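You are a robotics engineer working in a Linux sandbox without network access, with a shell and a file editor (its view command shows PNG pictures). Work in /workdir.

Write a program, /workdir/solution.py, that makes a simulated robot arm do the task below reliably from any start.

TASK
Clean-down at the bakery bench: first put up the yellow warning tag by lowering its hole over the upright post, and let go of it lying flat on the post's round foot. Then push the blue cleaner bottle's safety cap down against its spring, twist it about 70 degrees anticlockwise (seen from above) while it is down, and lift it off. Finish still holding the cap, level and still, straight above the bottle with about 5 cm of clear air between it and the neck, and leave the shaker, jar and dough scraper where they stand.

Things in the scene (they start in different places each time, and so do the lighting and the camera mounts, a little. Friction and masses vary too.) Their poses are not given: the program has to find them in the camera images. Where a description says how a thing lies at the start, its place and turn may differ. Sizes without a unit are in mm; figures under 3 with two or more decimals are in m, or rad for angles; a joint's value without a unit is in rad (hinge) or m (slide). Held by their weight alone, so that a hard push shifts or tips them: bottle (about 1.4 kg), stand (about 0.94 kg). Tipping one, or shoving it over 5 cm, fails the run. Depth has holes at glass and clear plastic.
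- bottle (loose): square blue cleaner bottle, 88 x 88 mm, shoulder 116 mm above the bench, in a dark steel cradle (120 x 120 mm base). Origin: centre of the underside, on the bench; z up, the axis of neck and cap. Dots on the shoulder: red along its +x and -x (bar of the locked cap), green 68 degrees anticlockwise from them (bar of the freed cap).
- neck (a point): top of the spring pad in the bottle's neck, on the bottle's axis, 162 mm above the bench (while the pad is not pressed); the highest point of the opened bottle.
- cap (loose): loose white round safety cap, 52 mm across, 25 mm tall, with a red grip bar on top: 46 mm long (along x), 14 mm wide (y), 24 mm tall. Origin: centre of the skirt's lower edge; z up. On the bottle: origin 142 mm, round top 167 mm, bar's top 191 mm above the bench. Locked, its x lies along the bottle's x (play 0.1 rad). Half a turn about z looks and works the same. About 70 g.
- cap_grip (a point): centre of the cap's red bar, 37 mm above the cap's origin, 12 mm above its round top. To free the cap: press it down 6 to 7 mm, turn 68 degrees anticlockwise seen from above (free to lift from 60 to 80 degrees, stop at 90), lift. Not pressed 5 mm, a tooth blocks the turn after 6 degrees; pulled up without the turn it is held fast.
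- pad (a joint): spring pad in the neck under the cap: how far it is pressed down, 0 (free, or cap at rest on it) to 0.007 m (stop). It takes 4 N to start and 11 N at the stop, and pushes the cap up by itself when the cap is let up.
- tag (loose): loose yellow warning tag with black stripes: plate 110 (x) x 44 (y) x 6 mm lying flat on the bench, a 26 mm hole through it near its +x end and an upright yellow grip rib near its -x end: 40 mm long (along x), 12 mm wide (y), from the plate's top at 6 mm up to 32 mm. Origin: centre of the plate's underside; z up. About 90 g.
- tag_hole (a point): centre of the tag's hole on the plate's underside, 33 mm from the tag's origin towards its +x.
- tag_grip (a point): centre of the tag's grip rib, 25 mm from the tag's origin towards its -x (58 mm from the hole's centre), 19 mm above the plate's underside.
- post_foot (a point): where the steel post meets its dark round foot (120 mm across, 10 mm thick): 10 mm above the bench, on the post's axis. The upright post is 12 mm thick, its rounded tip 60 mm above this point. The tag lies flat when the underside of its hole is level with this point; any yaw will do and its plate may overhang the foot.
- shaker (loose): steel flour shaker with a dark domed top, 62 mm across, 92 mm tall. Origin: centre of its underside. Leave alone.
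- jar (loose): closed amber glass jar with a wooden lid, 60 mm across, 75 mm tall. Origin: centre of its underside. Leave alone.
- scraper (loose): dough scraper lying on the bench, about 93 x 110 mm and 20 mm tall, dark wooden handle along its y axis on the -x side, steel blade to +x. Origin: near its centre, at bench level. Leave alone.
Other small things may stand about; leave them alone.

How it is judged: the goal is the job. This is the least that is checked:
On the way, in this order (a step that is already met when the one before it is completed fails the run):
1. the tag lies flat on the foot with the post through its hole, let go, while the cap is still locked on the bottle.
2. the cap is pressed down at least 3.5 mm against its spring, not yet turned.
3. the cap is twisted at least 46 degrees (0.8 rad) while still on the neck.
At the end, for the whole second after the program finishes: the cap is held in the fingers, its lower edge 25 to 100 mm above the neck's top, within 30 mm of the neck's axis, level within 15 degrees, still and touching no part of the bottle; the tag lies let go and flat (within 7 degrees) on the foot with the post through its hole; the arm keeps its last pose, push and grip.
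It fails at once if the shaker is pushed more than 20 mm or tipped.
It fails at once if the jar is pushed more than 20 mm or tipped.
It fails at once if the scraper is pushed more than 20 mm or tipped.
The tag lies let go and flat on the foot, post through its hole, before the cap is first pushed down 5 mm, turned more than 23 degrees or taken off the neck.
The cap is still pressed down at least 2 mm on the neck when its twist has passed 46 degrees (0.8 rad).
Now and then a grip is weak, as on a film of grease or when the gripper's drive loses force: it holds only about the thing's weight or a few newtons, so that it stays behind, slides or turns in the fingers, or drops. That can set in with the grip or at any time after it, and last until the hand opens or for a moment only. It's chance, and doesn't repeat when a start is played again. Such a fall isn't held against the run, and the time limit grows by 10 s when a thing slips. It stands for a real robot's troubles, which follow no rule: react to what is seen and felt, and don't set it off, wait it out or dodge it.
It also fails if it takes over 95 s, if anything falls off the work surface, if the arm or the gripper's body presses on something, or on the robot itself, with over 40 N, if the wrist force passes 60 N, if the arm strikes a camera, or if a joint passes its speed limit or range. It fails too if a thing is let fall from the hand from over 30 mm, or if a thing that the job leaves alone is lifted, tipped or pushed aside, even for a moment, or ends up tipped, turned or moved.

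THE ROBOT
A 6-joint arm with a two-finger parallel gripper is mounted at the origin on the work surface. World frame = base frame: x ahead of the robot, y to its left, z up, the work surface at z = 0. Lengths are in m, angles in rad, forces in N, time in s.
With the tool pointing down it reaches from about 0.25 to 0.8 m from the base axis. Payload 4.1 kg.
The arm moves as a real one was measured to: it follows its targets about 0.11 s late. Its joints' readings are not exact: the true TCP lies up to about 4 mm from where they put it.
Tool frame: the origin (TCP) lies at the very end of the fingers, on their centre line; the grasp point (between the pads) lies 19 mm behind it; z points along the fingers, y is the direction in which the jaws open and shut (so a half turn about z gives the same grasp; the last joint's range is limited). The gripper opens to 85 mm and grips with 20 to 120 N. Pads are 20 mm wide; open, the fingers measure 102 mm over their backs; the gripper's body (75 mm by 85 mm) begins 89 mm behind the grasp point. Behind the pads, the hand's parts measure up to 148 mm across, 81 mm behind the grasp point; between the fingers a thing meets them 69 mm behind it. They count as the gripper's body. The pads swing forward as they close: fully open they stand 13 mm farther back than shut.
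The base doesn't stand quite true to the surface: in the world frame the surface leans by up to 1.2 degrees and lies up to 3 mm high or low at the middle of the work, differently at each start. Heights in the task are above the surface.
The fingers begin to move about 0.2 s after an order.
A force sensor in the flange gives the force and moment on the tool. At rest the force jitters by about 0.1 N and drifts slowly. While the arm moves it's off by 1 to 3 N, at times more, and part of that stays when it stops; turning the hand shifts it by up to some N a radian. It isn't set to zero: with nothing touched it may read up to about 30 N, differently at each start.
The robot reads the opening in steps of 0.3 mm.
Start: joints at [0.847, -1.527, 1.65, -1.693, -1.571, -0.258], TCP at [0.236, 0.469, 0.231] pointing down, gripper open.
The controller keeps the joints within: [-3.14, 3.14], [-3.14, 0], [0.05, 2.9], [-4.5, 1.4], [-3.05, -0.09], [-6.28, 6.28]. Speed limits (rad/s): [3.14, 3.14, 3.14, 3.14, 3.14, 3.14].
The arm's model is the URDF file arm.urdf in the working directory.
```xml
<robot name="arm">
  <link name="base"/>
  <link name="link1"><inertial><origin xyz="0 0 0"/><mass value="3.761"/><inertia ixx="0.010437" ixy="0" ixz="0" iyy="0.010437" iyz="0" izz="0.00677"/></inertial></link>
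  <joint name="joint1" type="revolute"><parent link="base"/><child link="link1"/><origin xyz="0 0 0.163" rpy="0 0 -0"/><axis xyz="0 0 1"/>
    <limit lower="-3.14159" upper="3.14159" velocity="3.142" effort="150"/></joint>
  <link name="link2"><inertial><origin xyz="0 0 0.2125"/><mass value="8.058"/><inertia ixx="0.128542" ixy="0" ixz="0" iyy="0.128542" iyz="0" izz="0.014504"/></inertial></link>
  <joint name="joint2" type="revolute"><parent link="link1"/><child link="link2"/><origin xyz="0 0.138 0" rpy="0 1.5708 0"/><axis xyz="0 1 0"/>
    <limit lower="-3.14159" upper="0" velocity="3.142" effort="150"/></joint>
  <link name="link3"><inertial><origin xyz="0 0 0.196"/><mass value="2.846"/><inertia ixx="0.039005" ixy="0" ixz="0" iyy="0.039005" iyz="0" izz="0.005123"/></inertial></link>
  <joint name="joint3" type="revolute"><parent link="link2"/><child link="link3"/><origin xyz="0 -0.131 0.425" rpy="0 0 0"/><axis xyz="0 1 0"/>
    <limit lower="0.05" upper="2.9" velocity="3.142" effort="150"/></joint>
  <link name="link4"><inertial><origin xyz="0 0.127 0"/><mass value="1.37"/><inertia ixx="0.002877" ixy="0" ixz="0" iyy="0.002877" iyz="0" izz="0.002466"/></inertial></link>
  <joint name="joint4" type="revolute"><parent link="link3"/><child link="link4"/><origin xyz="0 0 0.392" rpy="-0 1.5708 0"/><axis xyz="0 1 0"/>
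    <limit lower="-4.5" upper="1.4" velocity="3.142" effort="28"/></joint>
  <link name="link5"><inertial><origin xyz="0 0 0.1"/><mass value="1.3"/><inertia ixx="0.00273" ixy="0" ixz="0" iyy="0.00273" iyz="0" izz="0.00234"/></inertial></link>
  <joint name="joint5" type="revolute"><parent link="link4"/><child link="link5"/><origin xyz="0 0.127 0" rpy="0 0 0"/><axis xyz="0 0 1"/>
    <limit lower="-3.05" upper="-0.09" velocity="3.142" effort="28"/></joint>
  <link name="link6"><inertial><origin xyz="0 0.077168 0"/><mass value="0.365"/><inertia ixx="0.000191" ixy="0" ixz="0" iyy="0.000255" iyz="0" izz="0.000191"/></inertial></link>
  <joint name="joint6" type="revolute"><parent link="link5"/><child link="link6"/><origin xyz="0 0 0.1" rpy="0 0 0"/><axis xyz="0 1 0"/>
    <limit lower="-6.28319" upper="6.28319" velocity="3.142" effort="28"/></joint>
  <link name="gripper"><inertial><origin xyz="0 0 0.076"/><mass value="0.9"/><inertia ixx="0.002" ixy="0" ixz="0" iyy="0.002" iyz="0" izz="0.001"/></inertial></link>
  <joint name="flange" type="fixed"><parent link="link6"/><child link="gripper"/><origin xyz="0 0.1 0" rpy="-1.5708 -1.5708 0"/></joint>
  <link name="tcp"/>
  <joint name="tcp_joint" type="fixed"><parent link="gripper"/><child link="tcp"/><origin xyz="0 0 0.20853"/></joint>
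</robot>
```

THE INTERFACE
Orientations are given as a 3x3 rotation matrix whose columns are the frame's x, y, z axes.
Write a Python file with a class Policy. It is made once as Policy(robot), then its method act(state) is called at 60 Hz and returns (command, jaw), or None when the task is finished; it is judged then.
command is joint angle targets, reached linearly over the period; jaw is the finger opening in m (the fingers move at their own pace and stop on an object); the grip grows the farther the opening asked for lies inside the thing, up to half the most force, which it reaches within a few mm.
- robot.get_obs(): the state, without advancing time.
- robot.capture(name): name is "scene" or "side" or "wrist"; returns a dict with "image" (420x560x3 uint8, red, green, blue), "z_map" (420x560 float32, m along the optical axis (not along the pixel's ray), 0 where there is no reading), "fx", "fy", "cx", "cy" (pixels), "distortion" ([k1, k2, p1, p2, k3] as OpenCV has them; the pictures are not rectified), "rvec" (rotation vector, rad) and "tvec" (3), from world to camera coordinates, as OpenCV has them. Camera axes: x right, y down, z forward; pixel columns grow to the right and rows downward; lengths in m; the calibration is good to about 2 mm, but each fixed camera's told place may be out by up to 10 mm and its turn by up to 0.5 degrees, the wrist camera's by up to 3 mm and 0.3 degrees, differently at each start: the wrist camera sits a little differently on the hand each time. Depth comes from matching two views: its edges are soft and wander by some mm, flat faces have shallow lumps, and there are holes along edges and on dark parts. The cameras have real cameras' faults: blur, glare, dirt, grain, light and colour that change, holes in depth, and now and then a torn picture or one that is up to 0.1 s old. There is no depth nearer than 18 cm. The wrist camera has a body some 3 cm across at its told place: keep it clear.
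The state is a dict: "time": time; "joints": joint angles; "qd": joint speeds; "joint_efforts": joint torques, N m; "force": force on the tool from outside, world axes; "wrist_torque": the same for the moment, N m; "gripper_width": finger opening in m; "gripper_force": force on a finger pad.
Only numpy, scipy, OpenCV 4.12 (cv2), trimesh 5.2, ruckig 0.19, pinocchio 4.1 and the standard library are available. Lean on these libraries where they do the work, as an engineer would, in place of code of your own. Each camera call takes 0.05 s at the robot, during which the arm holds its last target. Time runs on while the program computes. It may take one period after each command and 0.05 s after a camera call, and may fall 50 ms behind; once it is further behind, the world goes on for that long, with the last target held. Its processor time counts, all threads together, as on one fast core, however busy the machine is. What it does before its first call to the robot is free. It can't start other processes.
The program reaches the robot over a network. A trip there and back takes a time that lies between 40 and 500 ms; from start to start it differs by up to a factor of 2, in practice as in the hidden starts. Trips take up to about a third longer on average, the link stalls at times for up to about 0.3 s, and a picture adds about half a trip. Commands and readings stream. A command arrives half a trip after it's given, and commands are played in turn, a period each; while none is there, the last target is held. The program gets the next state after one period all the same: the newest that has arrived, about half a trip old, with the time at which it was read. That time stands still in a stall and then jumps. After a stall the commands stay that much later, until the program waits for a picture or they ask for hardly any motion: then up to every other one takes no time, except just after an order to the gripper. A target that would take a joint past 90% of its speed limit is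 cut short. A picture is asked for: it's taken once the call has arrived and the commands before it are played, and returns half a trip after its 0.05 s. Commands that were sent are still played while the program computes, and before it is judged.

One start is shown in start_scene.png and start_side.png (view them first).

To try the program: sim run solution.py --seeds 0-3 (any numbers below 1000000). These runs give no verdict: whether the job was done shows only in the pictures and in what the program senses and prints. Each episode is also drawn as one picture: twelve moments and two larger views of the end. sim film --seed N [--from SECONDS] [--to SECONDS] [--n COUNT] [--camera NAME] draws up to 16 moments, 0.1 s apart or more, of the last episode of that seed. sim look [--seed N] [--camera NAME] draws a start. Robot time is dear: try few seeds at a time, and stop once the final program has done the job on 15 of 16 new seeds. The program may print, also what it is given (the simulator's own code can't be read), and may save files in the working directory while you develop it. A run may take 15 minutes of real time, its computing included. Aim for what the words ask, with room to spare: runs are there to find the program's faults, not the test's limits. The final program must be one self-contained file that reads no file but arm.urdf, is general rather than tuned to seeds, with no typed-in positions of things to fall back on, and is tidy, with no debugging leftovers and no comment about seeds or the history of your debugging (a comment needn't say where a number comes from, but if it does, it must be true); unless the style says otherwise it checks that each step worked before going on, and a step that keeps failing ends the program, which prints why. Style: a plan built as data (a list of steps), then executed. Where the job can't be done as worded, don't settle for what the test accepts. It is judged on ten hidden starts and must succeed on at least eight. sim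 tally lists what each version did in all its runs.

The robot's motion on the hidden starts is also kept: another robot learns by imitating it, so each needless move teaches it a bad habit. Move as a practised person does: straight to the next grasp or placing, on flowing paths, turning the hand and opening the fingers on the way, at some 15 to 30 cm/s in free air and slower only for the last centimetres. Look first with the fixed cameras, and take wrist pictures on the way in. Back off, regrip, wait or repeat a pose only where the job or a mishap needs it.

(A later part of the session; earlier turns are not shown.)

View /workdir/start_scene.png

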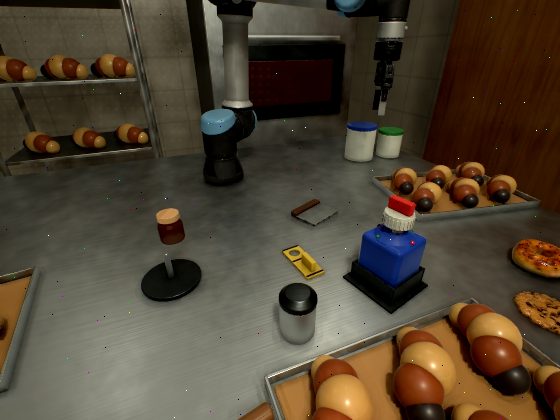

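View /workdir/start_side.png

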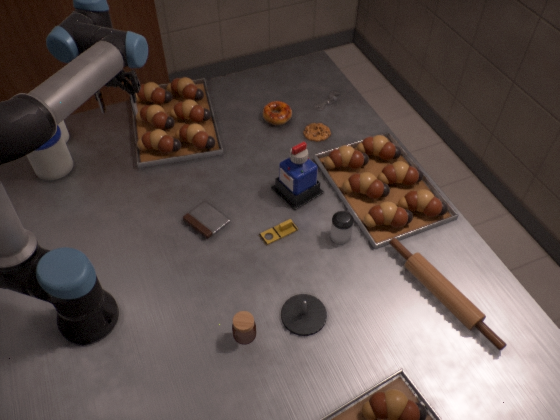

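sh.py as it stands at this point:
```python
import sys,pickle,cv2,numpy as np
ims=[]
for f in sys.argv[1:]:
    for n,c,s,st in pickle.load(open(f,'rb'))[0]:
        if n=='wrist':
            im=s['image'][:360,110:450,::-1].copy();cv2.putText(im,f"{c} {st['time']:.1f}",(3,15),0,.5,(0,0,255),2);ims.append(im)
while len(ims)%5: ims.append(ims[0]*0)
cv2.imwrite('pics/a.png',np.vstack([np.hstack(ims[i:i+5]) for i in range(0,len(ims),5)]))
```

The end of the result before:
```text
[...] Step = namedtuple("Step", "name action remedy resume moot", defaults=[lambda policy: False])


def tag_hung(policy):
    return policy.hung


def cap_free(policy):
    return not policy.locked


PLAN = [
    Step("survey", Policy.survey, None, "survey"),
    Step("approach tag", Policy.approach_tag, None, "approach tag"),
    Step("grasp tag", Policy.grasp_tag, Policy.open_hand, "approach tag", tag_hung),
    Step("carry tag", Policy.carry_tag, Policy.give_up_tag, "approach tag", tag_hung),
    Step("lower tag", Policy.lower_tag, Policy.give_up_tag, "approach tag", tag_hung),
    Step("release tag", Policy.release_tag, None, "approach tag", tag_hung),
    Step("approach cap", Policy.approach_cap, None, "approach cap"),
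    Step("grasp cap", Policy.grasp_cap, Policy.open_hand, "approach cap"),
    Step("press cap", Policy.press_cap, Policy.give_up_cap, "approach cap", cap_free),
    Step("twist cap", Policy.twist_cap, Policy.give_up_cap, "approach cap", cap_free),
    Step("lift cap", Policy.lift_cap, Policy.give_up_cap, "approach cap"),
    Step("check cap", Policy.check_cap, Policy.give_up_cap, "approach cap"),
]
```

```bash
cd /workdir; md5sum solution.py; sim run solution.py --seeds 100-107 | tee f1.txt | grep -v "printed:"
cat > mont.py <<'E'
import sys,re,cv2,numpy as np
fs=re.findall(r'seed (\d+) drawn, picture: (\S+)',open(sys.argv[1]).read());I=[]
for s,f in fs:
    im=cv2.resize(cv2.imread(f)[675:],None,fx=.75,fy=.75,interpolation=cv2.INTER_AREA);cv2.putText(im,s,(5,45),0,.8,(0,0,255),2);I.append(im)
cv2.imwrite('pics/a.png',np.vstack([np.hstack(I[i:i+2]) for i in range(0,len(I),2)]))
E
python3 mont.py f1.txt
```

View /workdir/pics/a.png

```text
c2988ab4ffd69b88498290dbf051d1ff  solution.py
seed 100: ran (19.78 s, 0.24 s of it while the program computed)
  peaks (forces smoothed over 0.04 s; joint_speed as a share of its limit): {'wrist_N': 19.34, 'joint_speed': 0.54}
    Done: the tag is on the post and the cap is held above the bottle.
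seed 101: ran (19.22 s, 0.18 s of it while the program computed)
  peaks (forces smoothed over 0.04 s; joint_speed as a share of its limit): {'wrist_N': 20.55, 'joint_speed': 0.61}
    Done: the tag is on the post and the cap is held above the bottle.
seed 102: ran (19.47 s, 0.13 s of it while the program computed)
  peaks (forces smoothed over 0.04 s; joint_speed as a share of its limit): {'wrist_N': 24.84, 'joint_speed': 0.54}
    Done: the tag is on the post and the cap is held above the bottle.
seed 103: ran (20.07 s)
  peaks (forces smoothed over 0.04 s; joint_speed as a share of its limit): {'wrist_N': 17.89, 'joint_speed': 0.54}
    Done: the tag is on the post and the cap is held above the bottle.
seed 104: ran (19.07 s, 0.17 s of it while the program computed)
  peaks (forces smoothed over 0.04 s; joint_speed as a share of its limit): {'wrist_N': 19.01, 'joint_speed': 0.54}
    Done: the tag is on the post and the cap is held above the bottle.
seed 105: ran (18.39 s, 0.17 s of it while the program computed)
  peaks (forces smoothed over 0.04 s; joint_speed as a share of its limit): {'wrist_N': 18.97, 'joint_speed': 0.54}
    Done: the tag is on the post and the cap is held above the bottle.
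seed 106: ran (19.22 s, 0.18 s of it while the program computed)
  peaks (forces smoothed over 0.04 s; joint_speed as a share of its limit): {'wrist_N': 20.11, 'joint_speed': 0.55}
    Done: the tag is on the post and the cap is held above the bottle.
seed 107: ran (24.68 s, 0.17 s of it while the program computed)
  peaks (forces smoothed over 0.04 s; joint_speed as a share of its limit): {'wrist_N': 20.15, 'joint_speed': 0.54}
    'twist cap' failed: the cap does not turn with the fingers. Going on from 'approach cap'.
    Done: the tag is on the post and the cap is held above the bottle.
seed 100 drawn, picture: /workdir/pics/film_45_100.png
seed 101 drawn, picture: /workdir/pics/film_45_101.png
seed 102 drawn, picture: /workdir/pics/film_45_102.png
seed 103 drawn, picture: /workdir/pics/film_45_103.png
seed 104 drawn, picture: /workdir/pics/film_45_104.png
seed 105 drawn, picture: /workdir/pics/film_45_105.png
seed 106 drawn, picture: /workdir/pics/film_45_106.png
seed 107 drawn, picture: /workdir/pics/film_45_107.png
8 run
```

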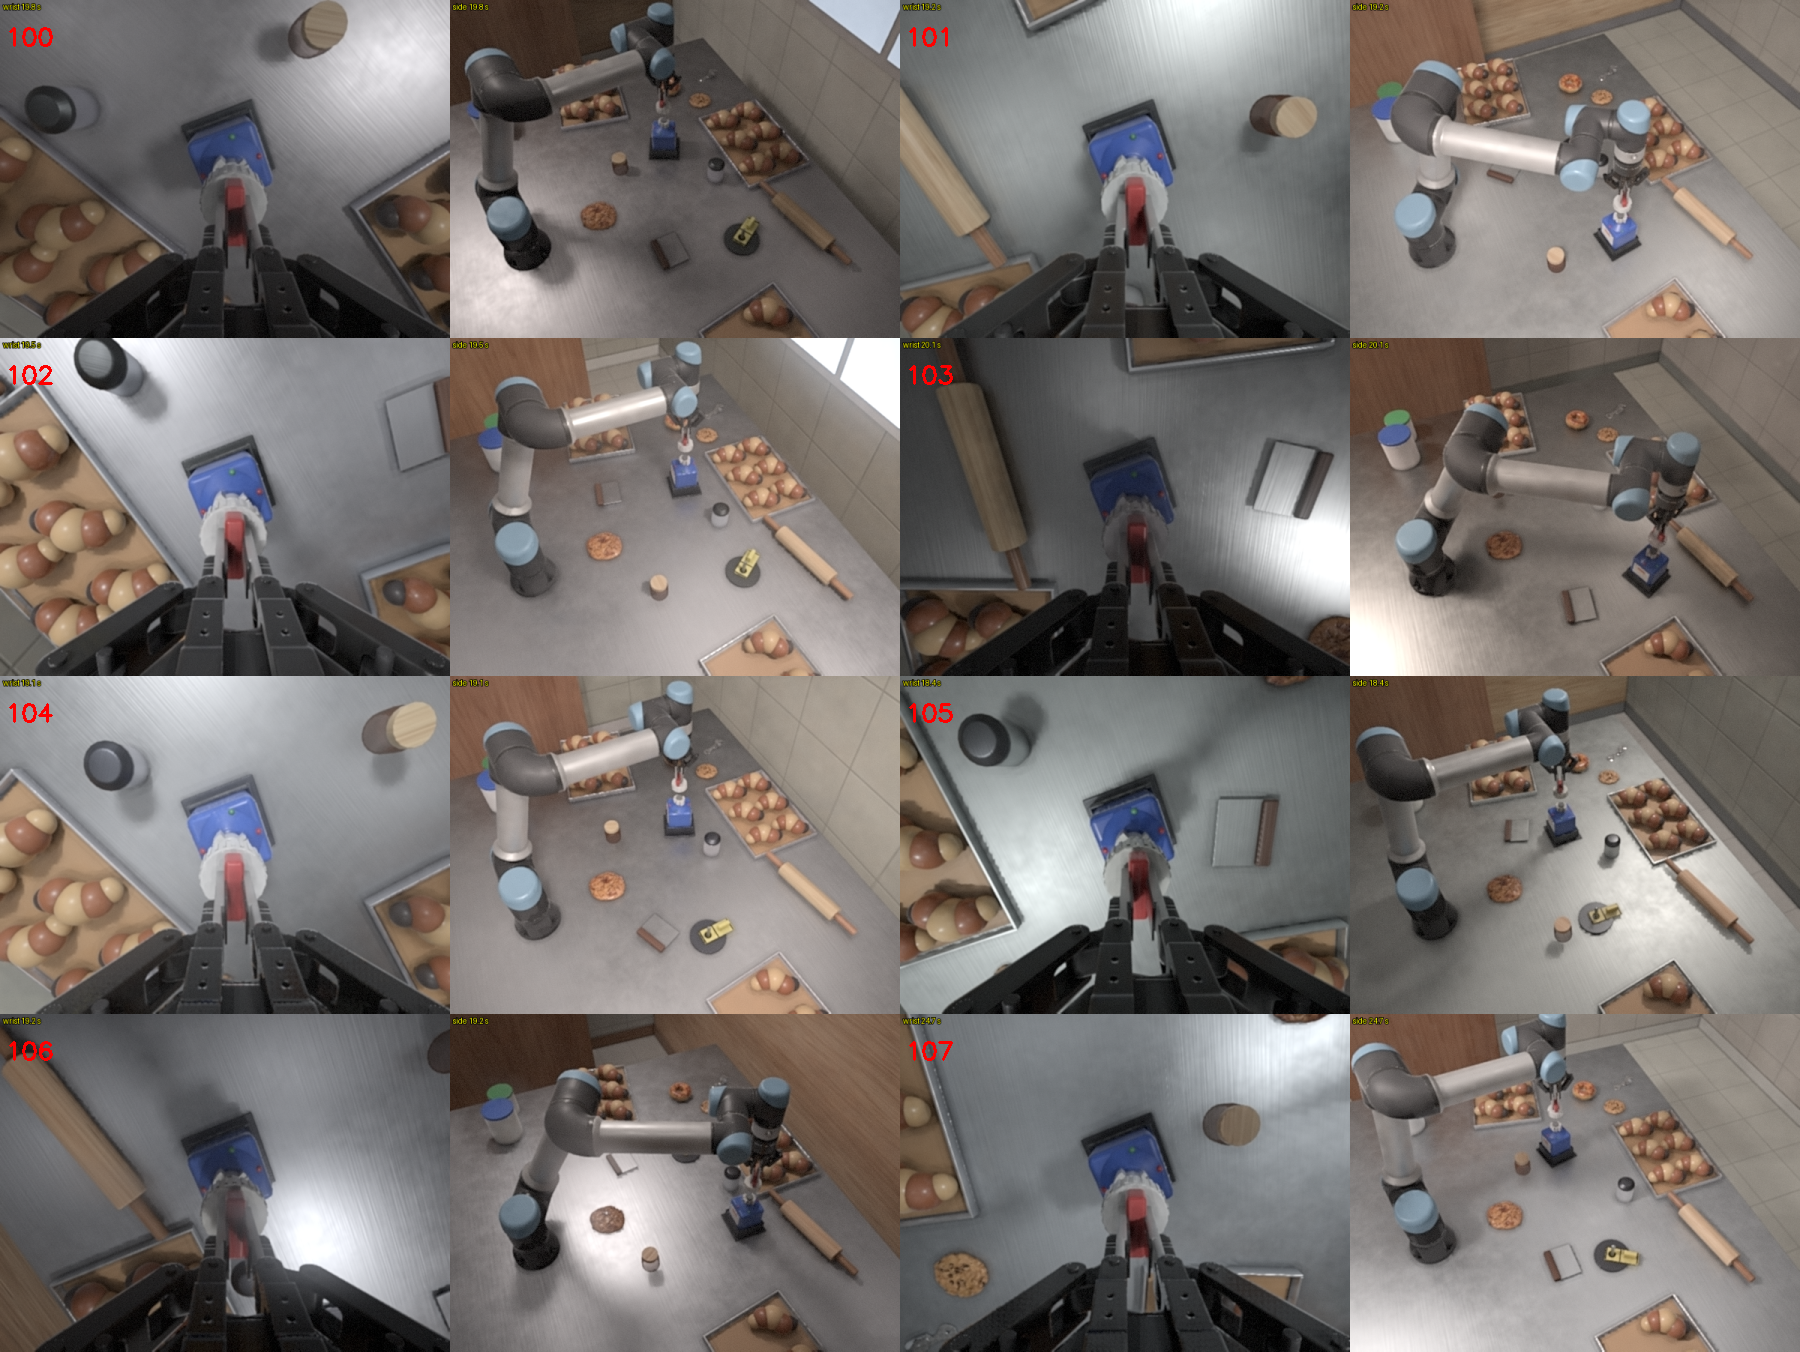

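```bash
cd /workdir; sim film --seed 107 --from 14 --to 21.5 --n 16 --camera wrist; sim run solution.py --seeds 108-115 | tee f2.txt | grep -v "printed:\|drawn"; python3 mont.py f2.txt; cp $(ls -t pics/*107* | head -1) pics/b.png
```

View /workdir/pics/a.png

View /workdir/pics/b.png

```text
picture: /workdir/pics/part_0_107.png
seed 108: ran (19.9 s, 0.18 s of it while the program computed)
  peaks (forces smoothed over 0.04 s; joint_speed as a share of its limit): {'wrist_N': 19.28, 'joint_speed': 0.54}
    Done: the tag is on the post and the cap is held above the bottle.
seed 109: ran (19.42 s, 0.17 s of it while the program computed)
  peaks (forces smoothed over 0.04 s; joint_speed as a share of its limit): {'wrist_N': 18.99, 'joint_speed': 0.71}
    Done: the tag is on the post and the cap is held above the bottle.
seed 110: ran (19.47 s, 0.13 s of it while the program computed)
  peaks (forces smoothed over 0.04 s; joint_speed as a share of its limit): {'wrist_N': 22.45, 'joint_speed': 0.54}
    Done: the tag is on the post and the cap is held above the bottle.
seed 111: ran (18.71 s, 0.18 s of it while the program computed)
  peaks (forces smoothed over 0.04 s; joint_speed as a share of its limit): {'wrist_N': 17.96, 'joint_speed': 0.54}
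    Done: the tag is on the post and the cap is held above the bottle.
seed 112: ran (21.22 s, 0.24 s of it while the program computed)
  peaks (forces smoothed over 0.04 s; joint_speed as a share of its limit): {'wrist_N': 21.0, 'joint_speed': 0.54}
    Done: the tag is on the post and the cap is held above the bottle.
seed 113: ran (18.97 s, 0.26 s of it while the program computed)
  peaks (forces smoothed over 0.04 s; joint_speed as a share of its limit): {'wrist_N': 19.53, 'joint_speed': 0.61}
    Done: the tag is on the post and the cap is held above the bottle.
seed 114: ran (20.78 s, 0.29 s of it while the program computed)
  peaks (forces smoothed over 0.04 s; joint_speed as a share of its limit): {'wrist_N': 19.32, 'joint_speed': 0.54}
    Done: the tag is on the post and the cap is held above the bottle.
seed 115: ran (20.07 s, 0.28 s of it while the program computed)
  peaks (forces smoothed over 0.04 s; joint_speed as a share of its limit): {'wrist_N': 18.57, 'joint_speed': 0.54}
    Done: the tag is on the post and the cap is held above the bottle.
8 run
```

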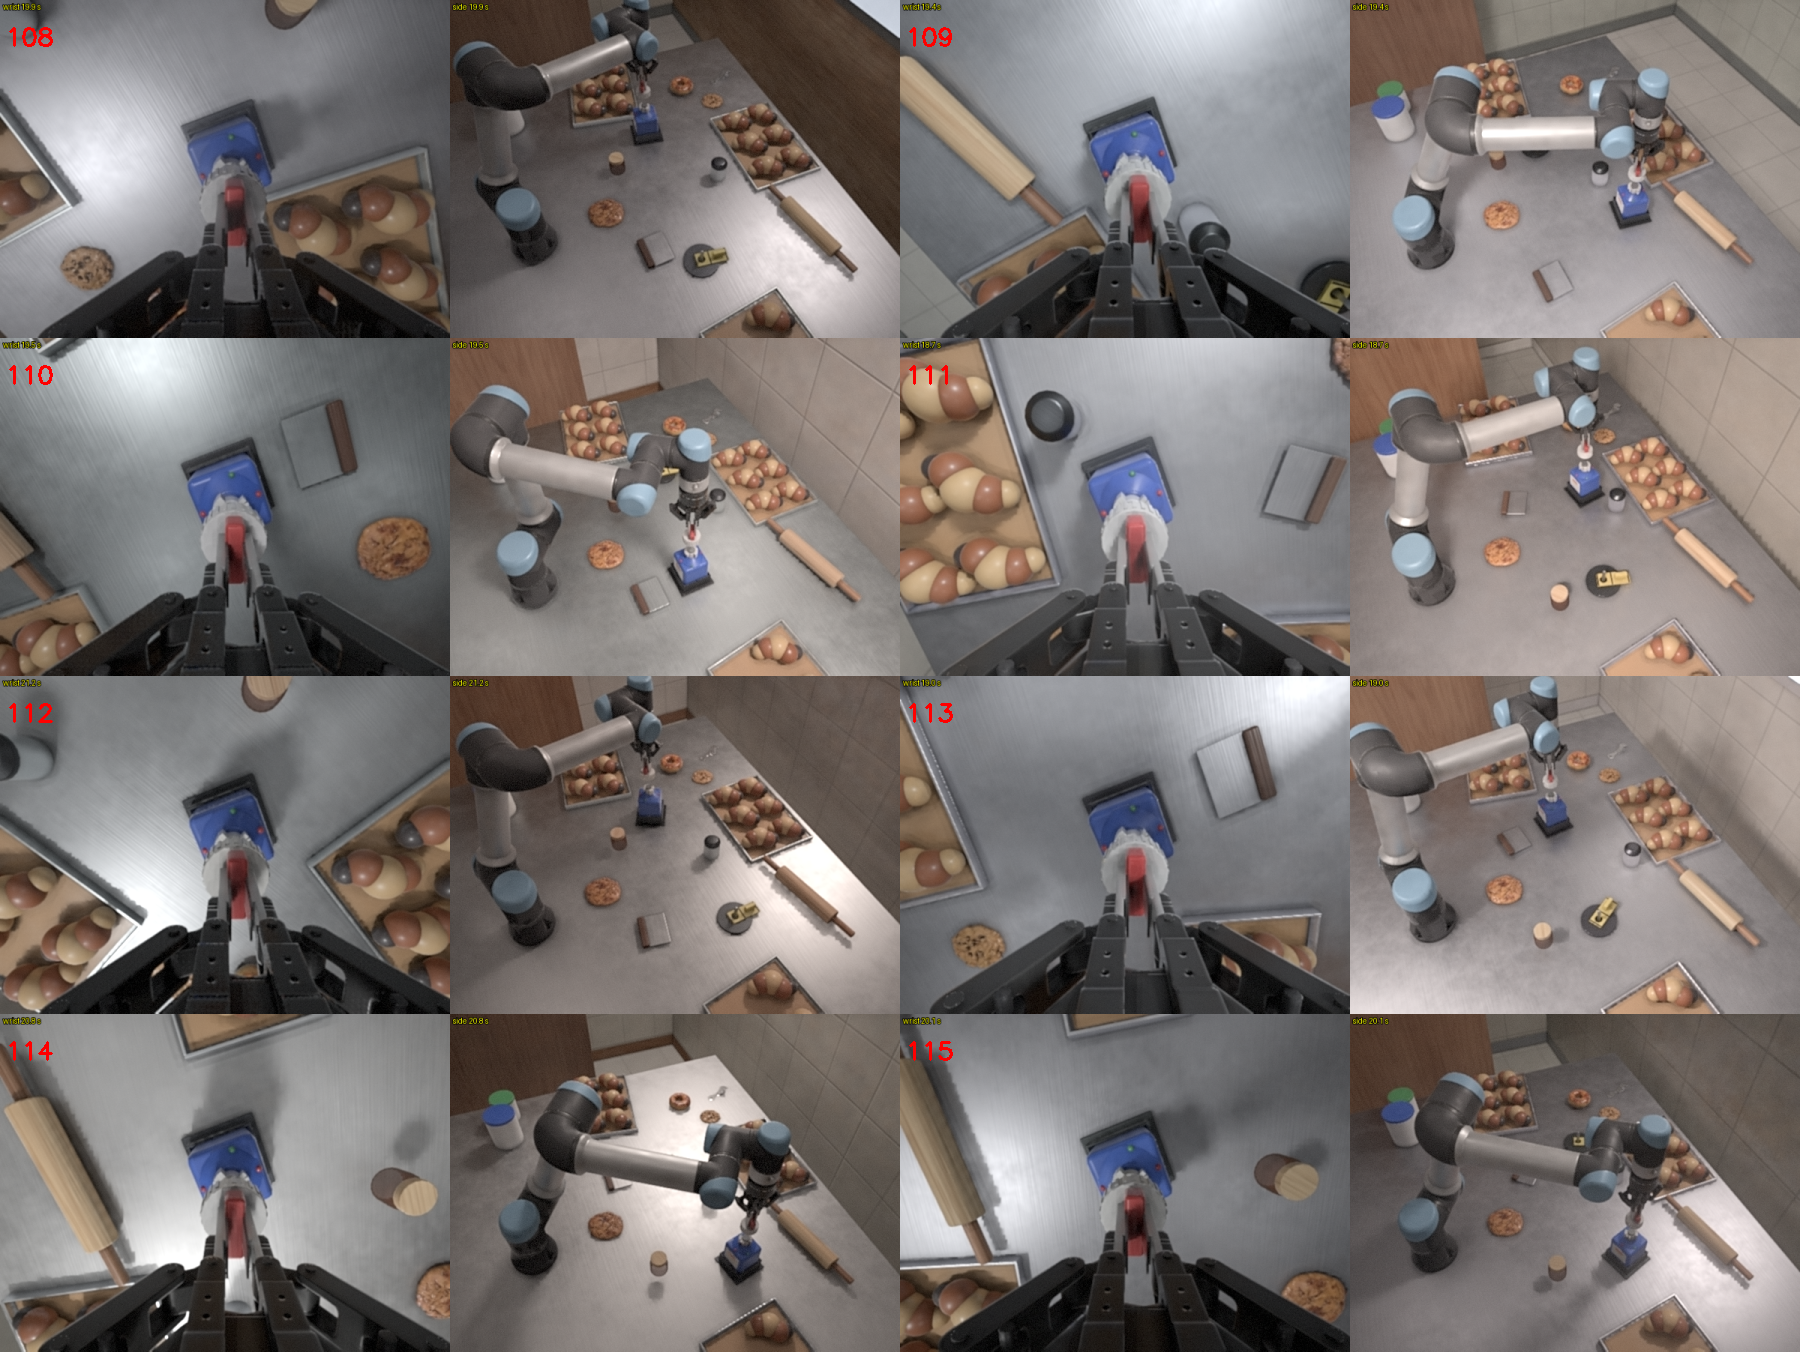

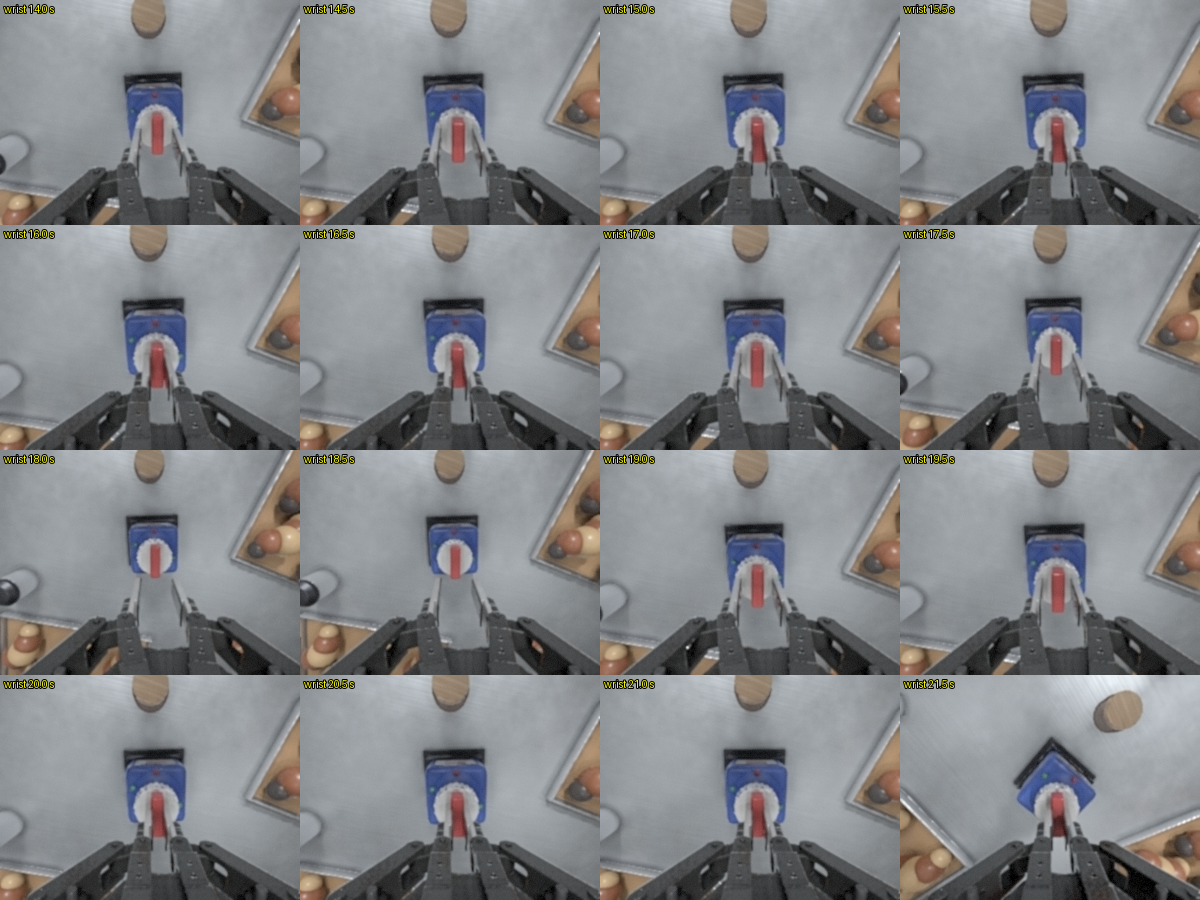

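```bash
cd /workdir; python3 - <<'E'
import re,cv2,numpy as np
fs=re.findall(r'seed (\d+) drawn, picture: (\S+)',open('f1.txt').read()+open('f2.txt').read());I=[]
for s,f in fs:
    im=cv2.imread(f);a,b=im[50:225,20:290],im[500:675,920:1190]
    t=np.hstack([a,b,np.clip(cv2.absdiff(a,b).astype(int)*3,0,255).astype('uint8')]);cv2.putText(t,s,(5,20),0,.6,(0,0,255),2);I.append(t)
cv2.imwrite('pics/a.png',np.vstack([np.hstack(I[i:i+2]) for i in range(0,16,2)]))
E
md5sum solution.py; sim tally | tail -20; grep -n -i "seed\|debug\|pickle\|open(" solution.py
```

View /workdir/pics/a.png

```text
c2988ab4ffd69b88498290dbf051d1ff  solution.py
versions 1-2: 12 runs
version 3, dev.py: 2 runs, on seeds 0-1; peak wrist force 7 N, highest fall 0 mm, largest shift of a thing to be left alone 0 mm
version 4, dev.py: 2 runs, on seeds 0-1; peak wrist force 23 N, highest fall 0 mm, largest shift of a thing to be left alone 0 mm
version 5, dev.py: 6 runs, on seeds 2-7; peak wrist force 25 N, highest fall 0 mm, largest shift of a thing to be left alone 0 mm
version 6, dev.py: 1 runs, on seeds 20; peak wrist force 20 N, highest fall 51 mm, largest shift of a thing to be left alone 0 mm
version 7, dev.py: 1 runs, on seeds 21; peak wrist force 22 N, highest fall 38 mm, largest shift of a thing to be left alone 0 mm
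version 8, dev.py: 1 runs, on seeds 22; peak wrist force 22 N, highest fall 58 mm, largest shift of a thing to be left alone 0 mm
version 9, dev.py: 1 runs, on seeds 20; peak wrist force 29 N, highest fall 22 mm, largest shift of a thing to be left alone 0 mm
version 10, dev.py: 8 runs, on seeds 30-37; peak wrist force 31 N, highest fall 0 mm, largest shift of a thing to be left alone 0 mm
version 11, dev.py: 1 runs, on seeds 37; peak wrist force 37 N, highest fall 43 mm, largest shift of a thing to be left alone 0 mm
version 12, dev.py: 1 runs, on seeds 38; peak wrist force 19 N, highest fall 0 mm, largest shift of a thing to be left alone 0 mm
version 13, dev.py: 1 runs, on seeds 39; peak wrist force 19 N, highest fall 33 mm, largest shift of a thing to be left alone 0 mm
version 14, solution.py as it stands: 16 runs, on seeds 100-115; peak wrist force 25 N, highest fall 0 mm, largest shift of a thing to be left alone 0 mm
```

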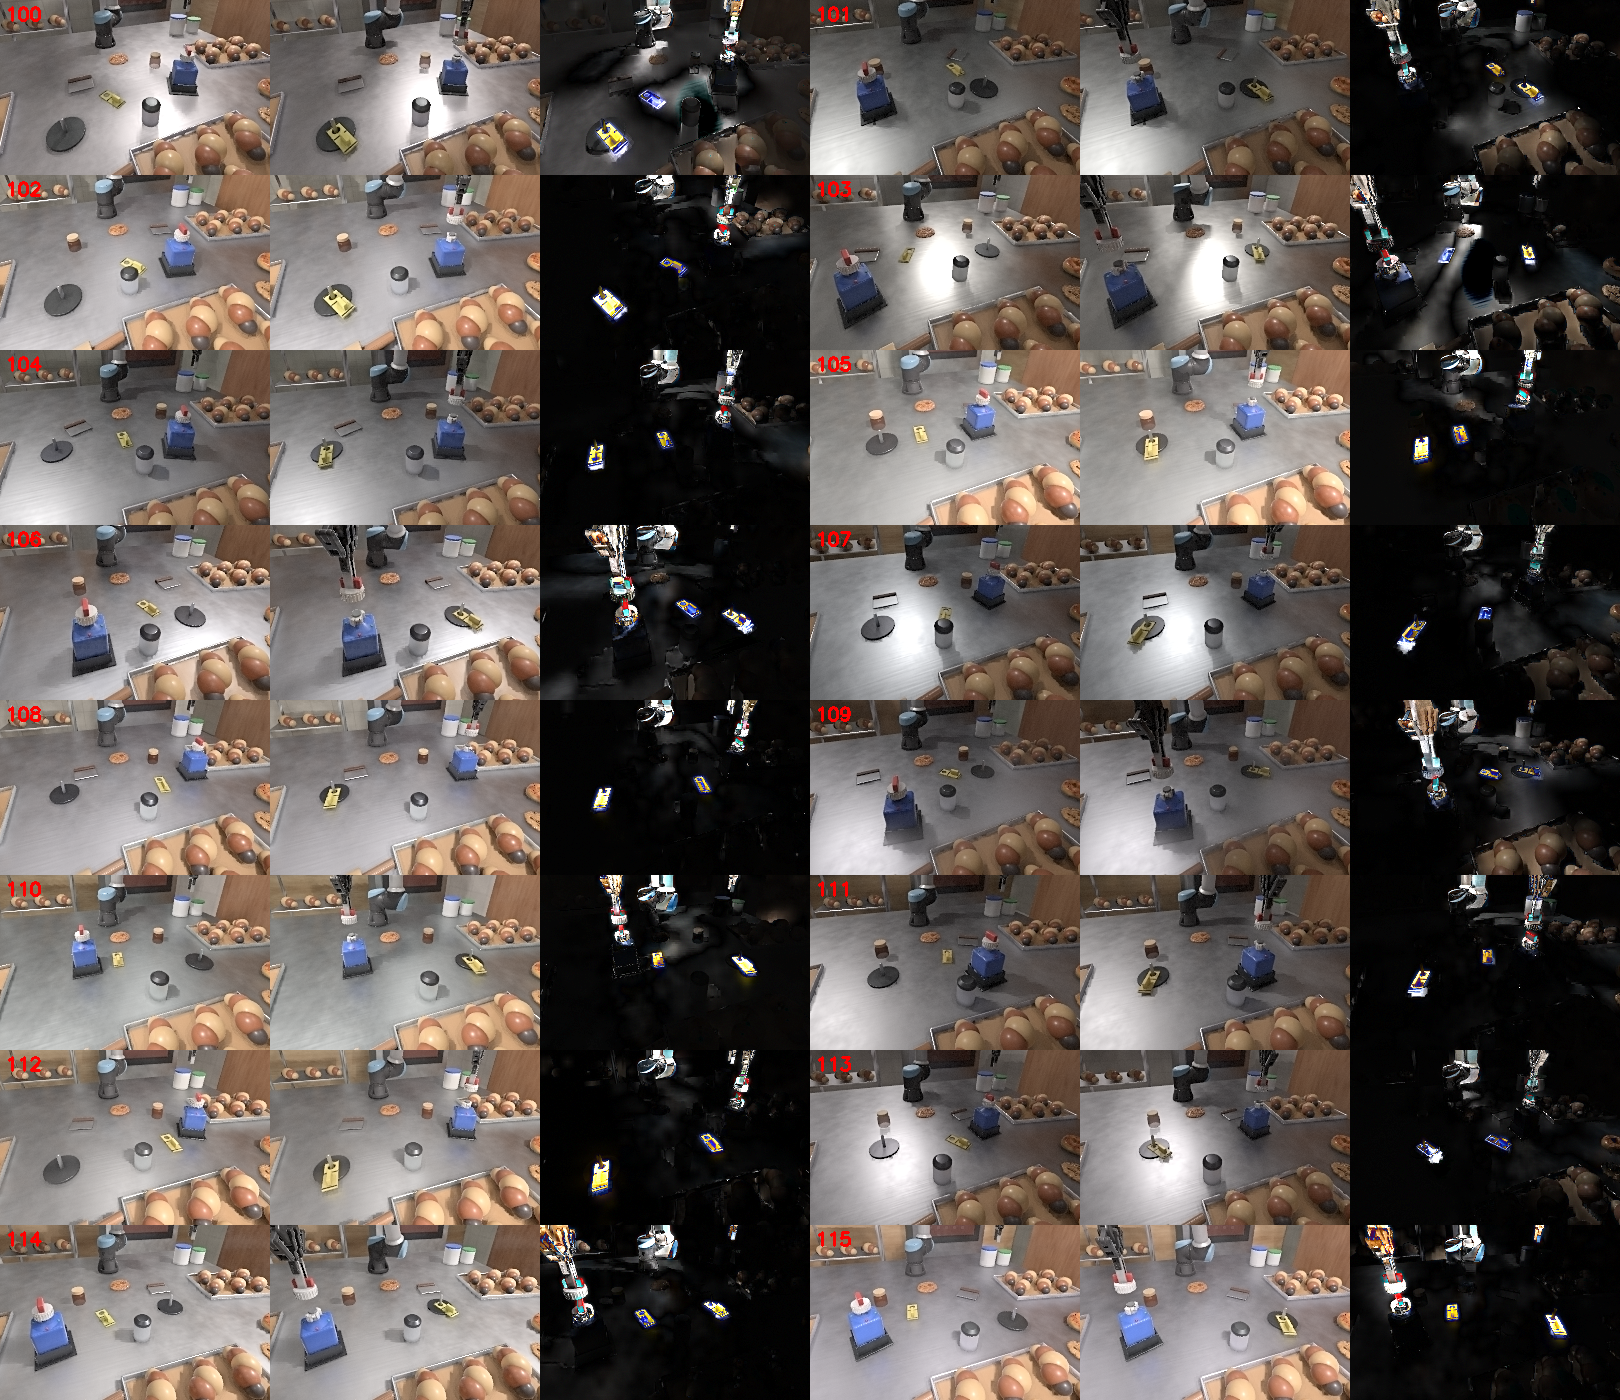

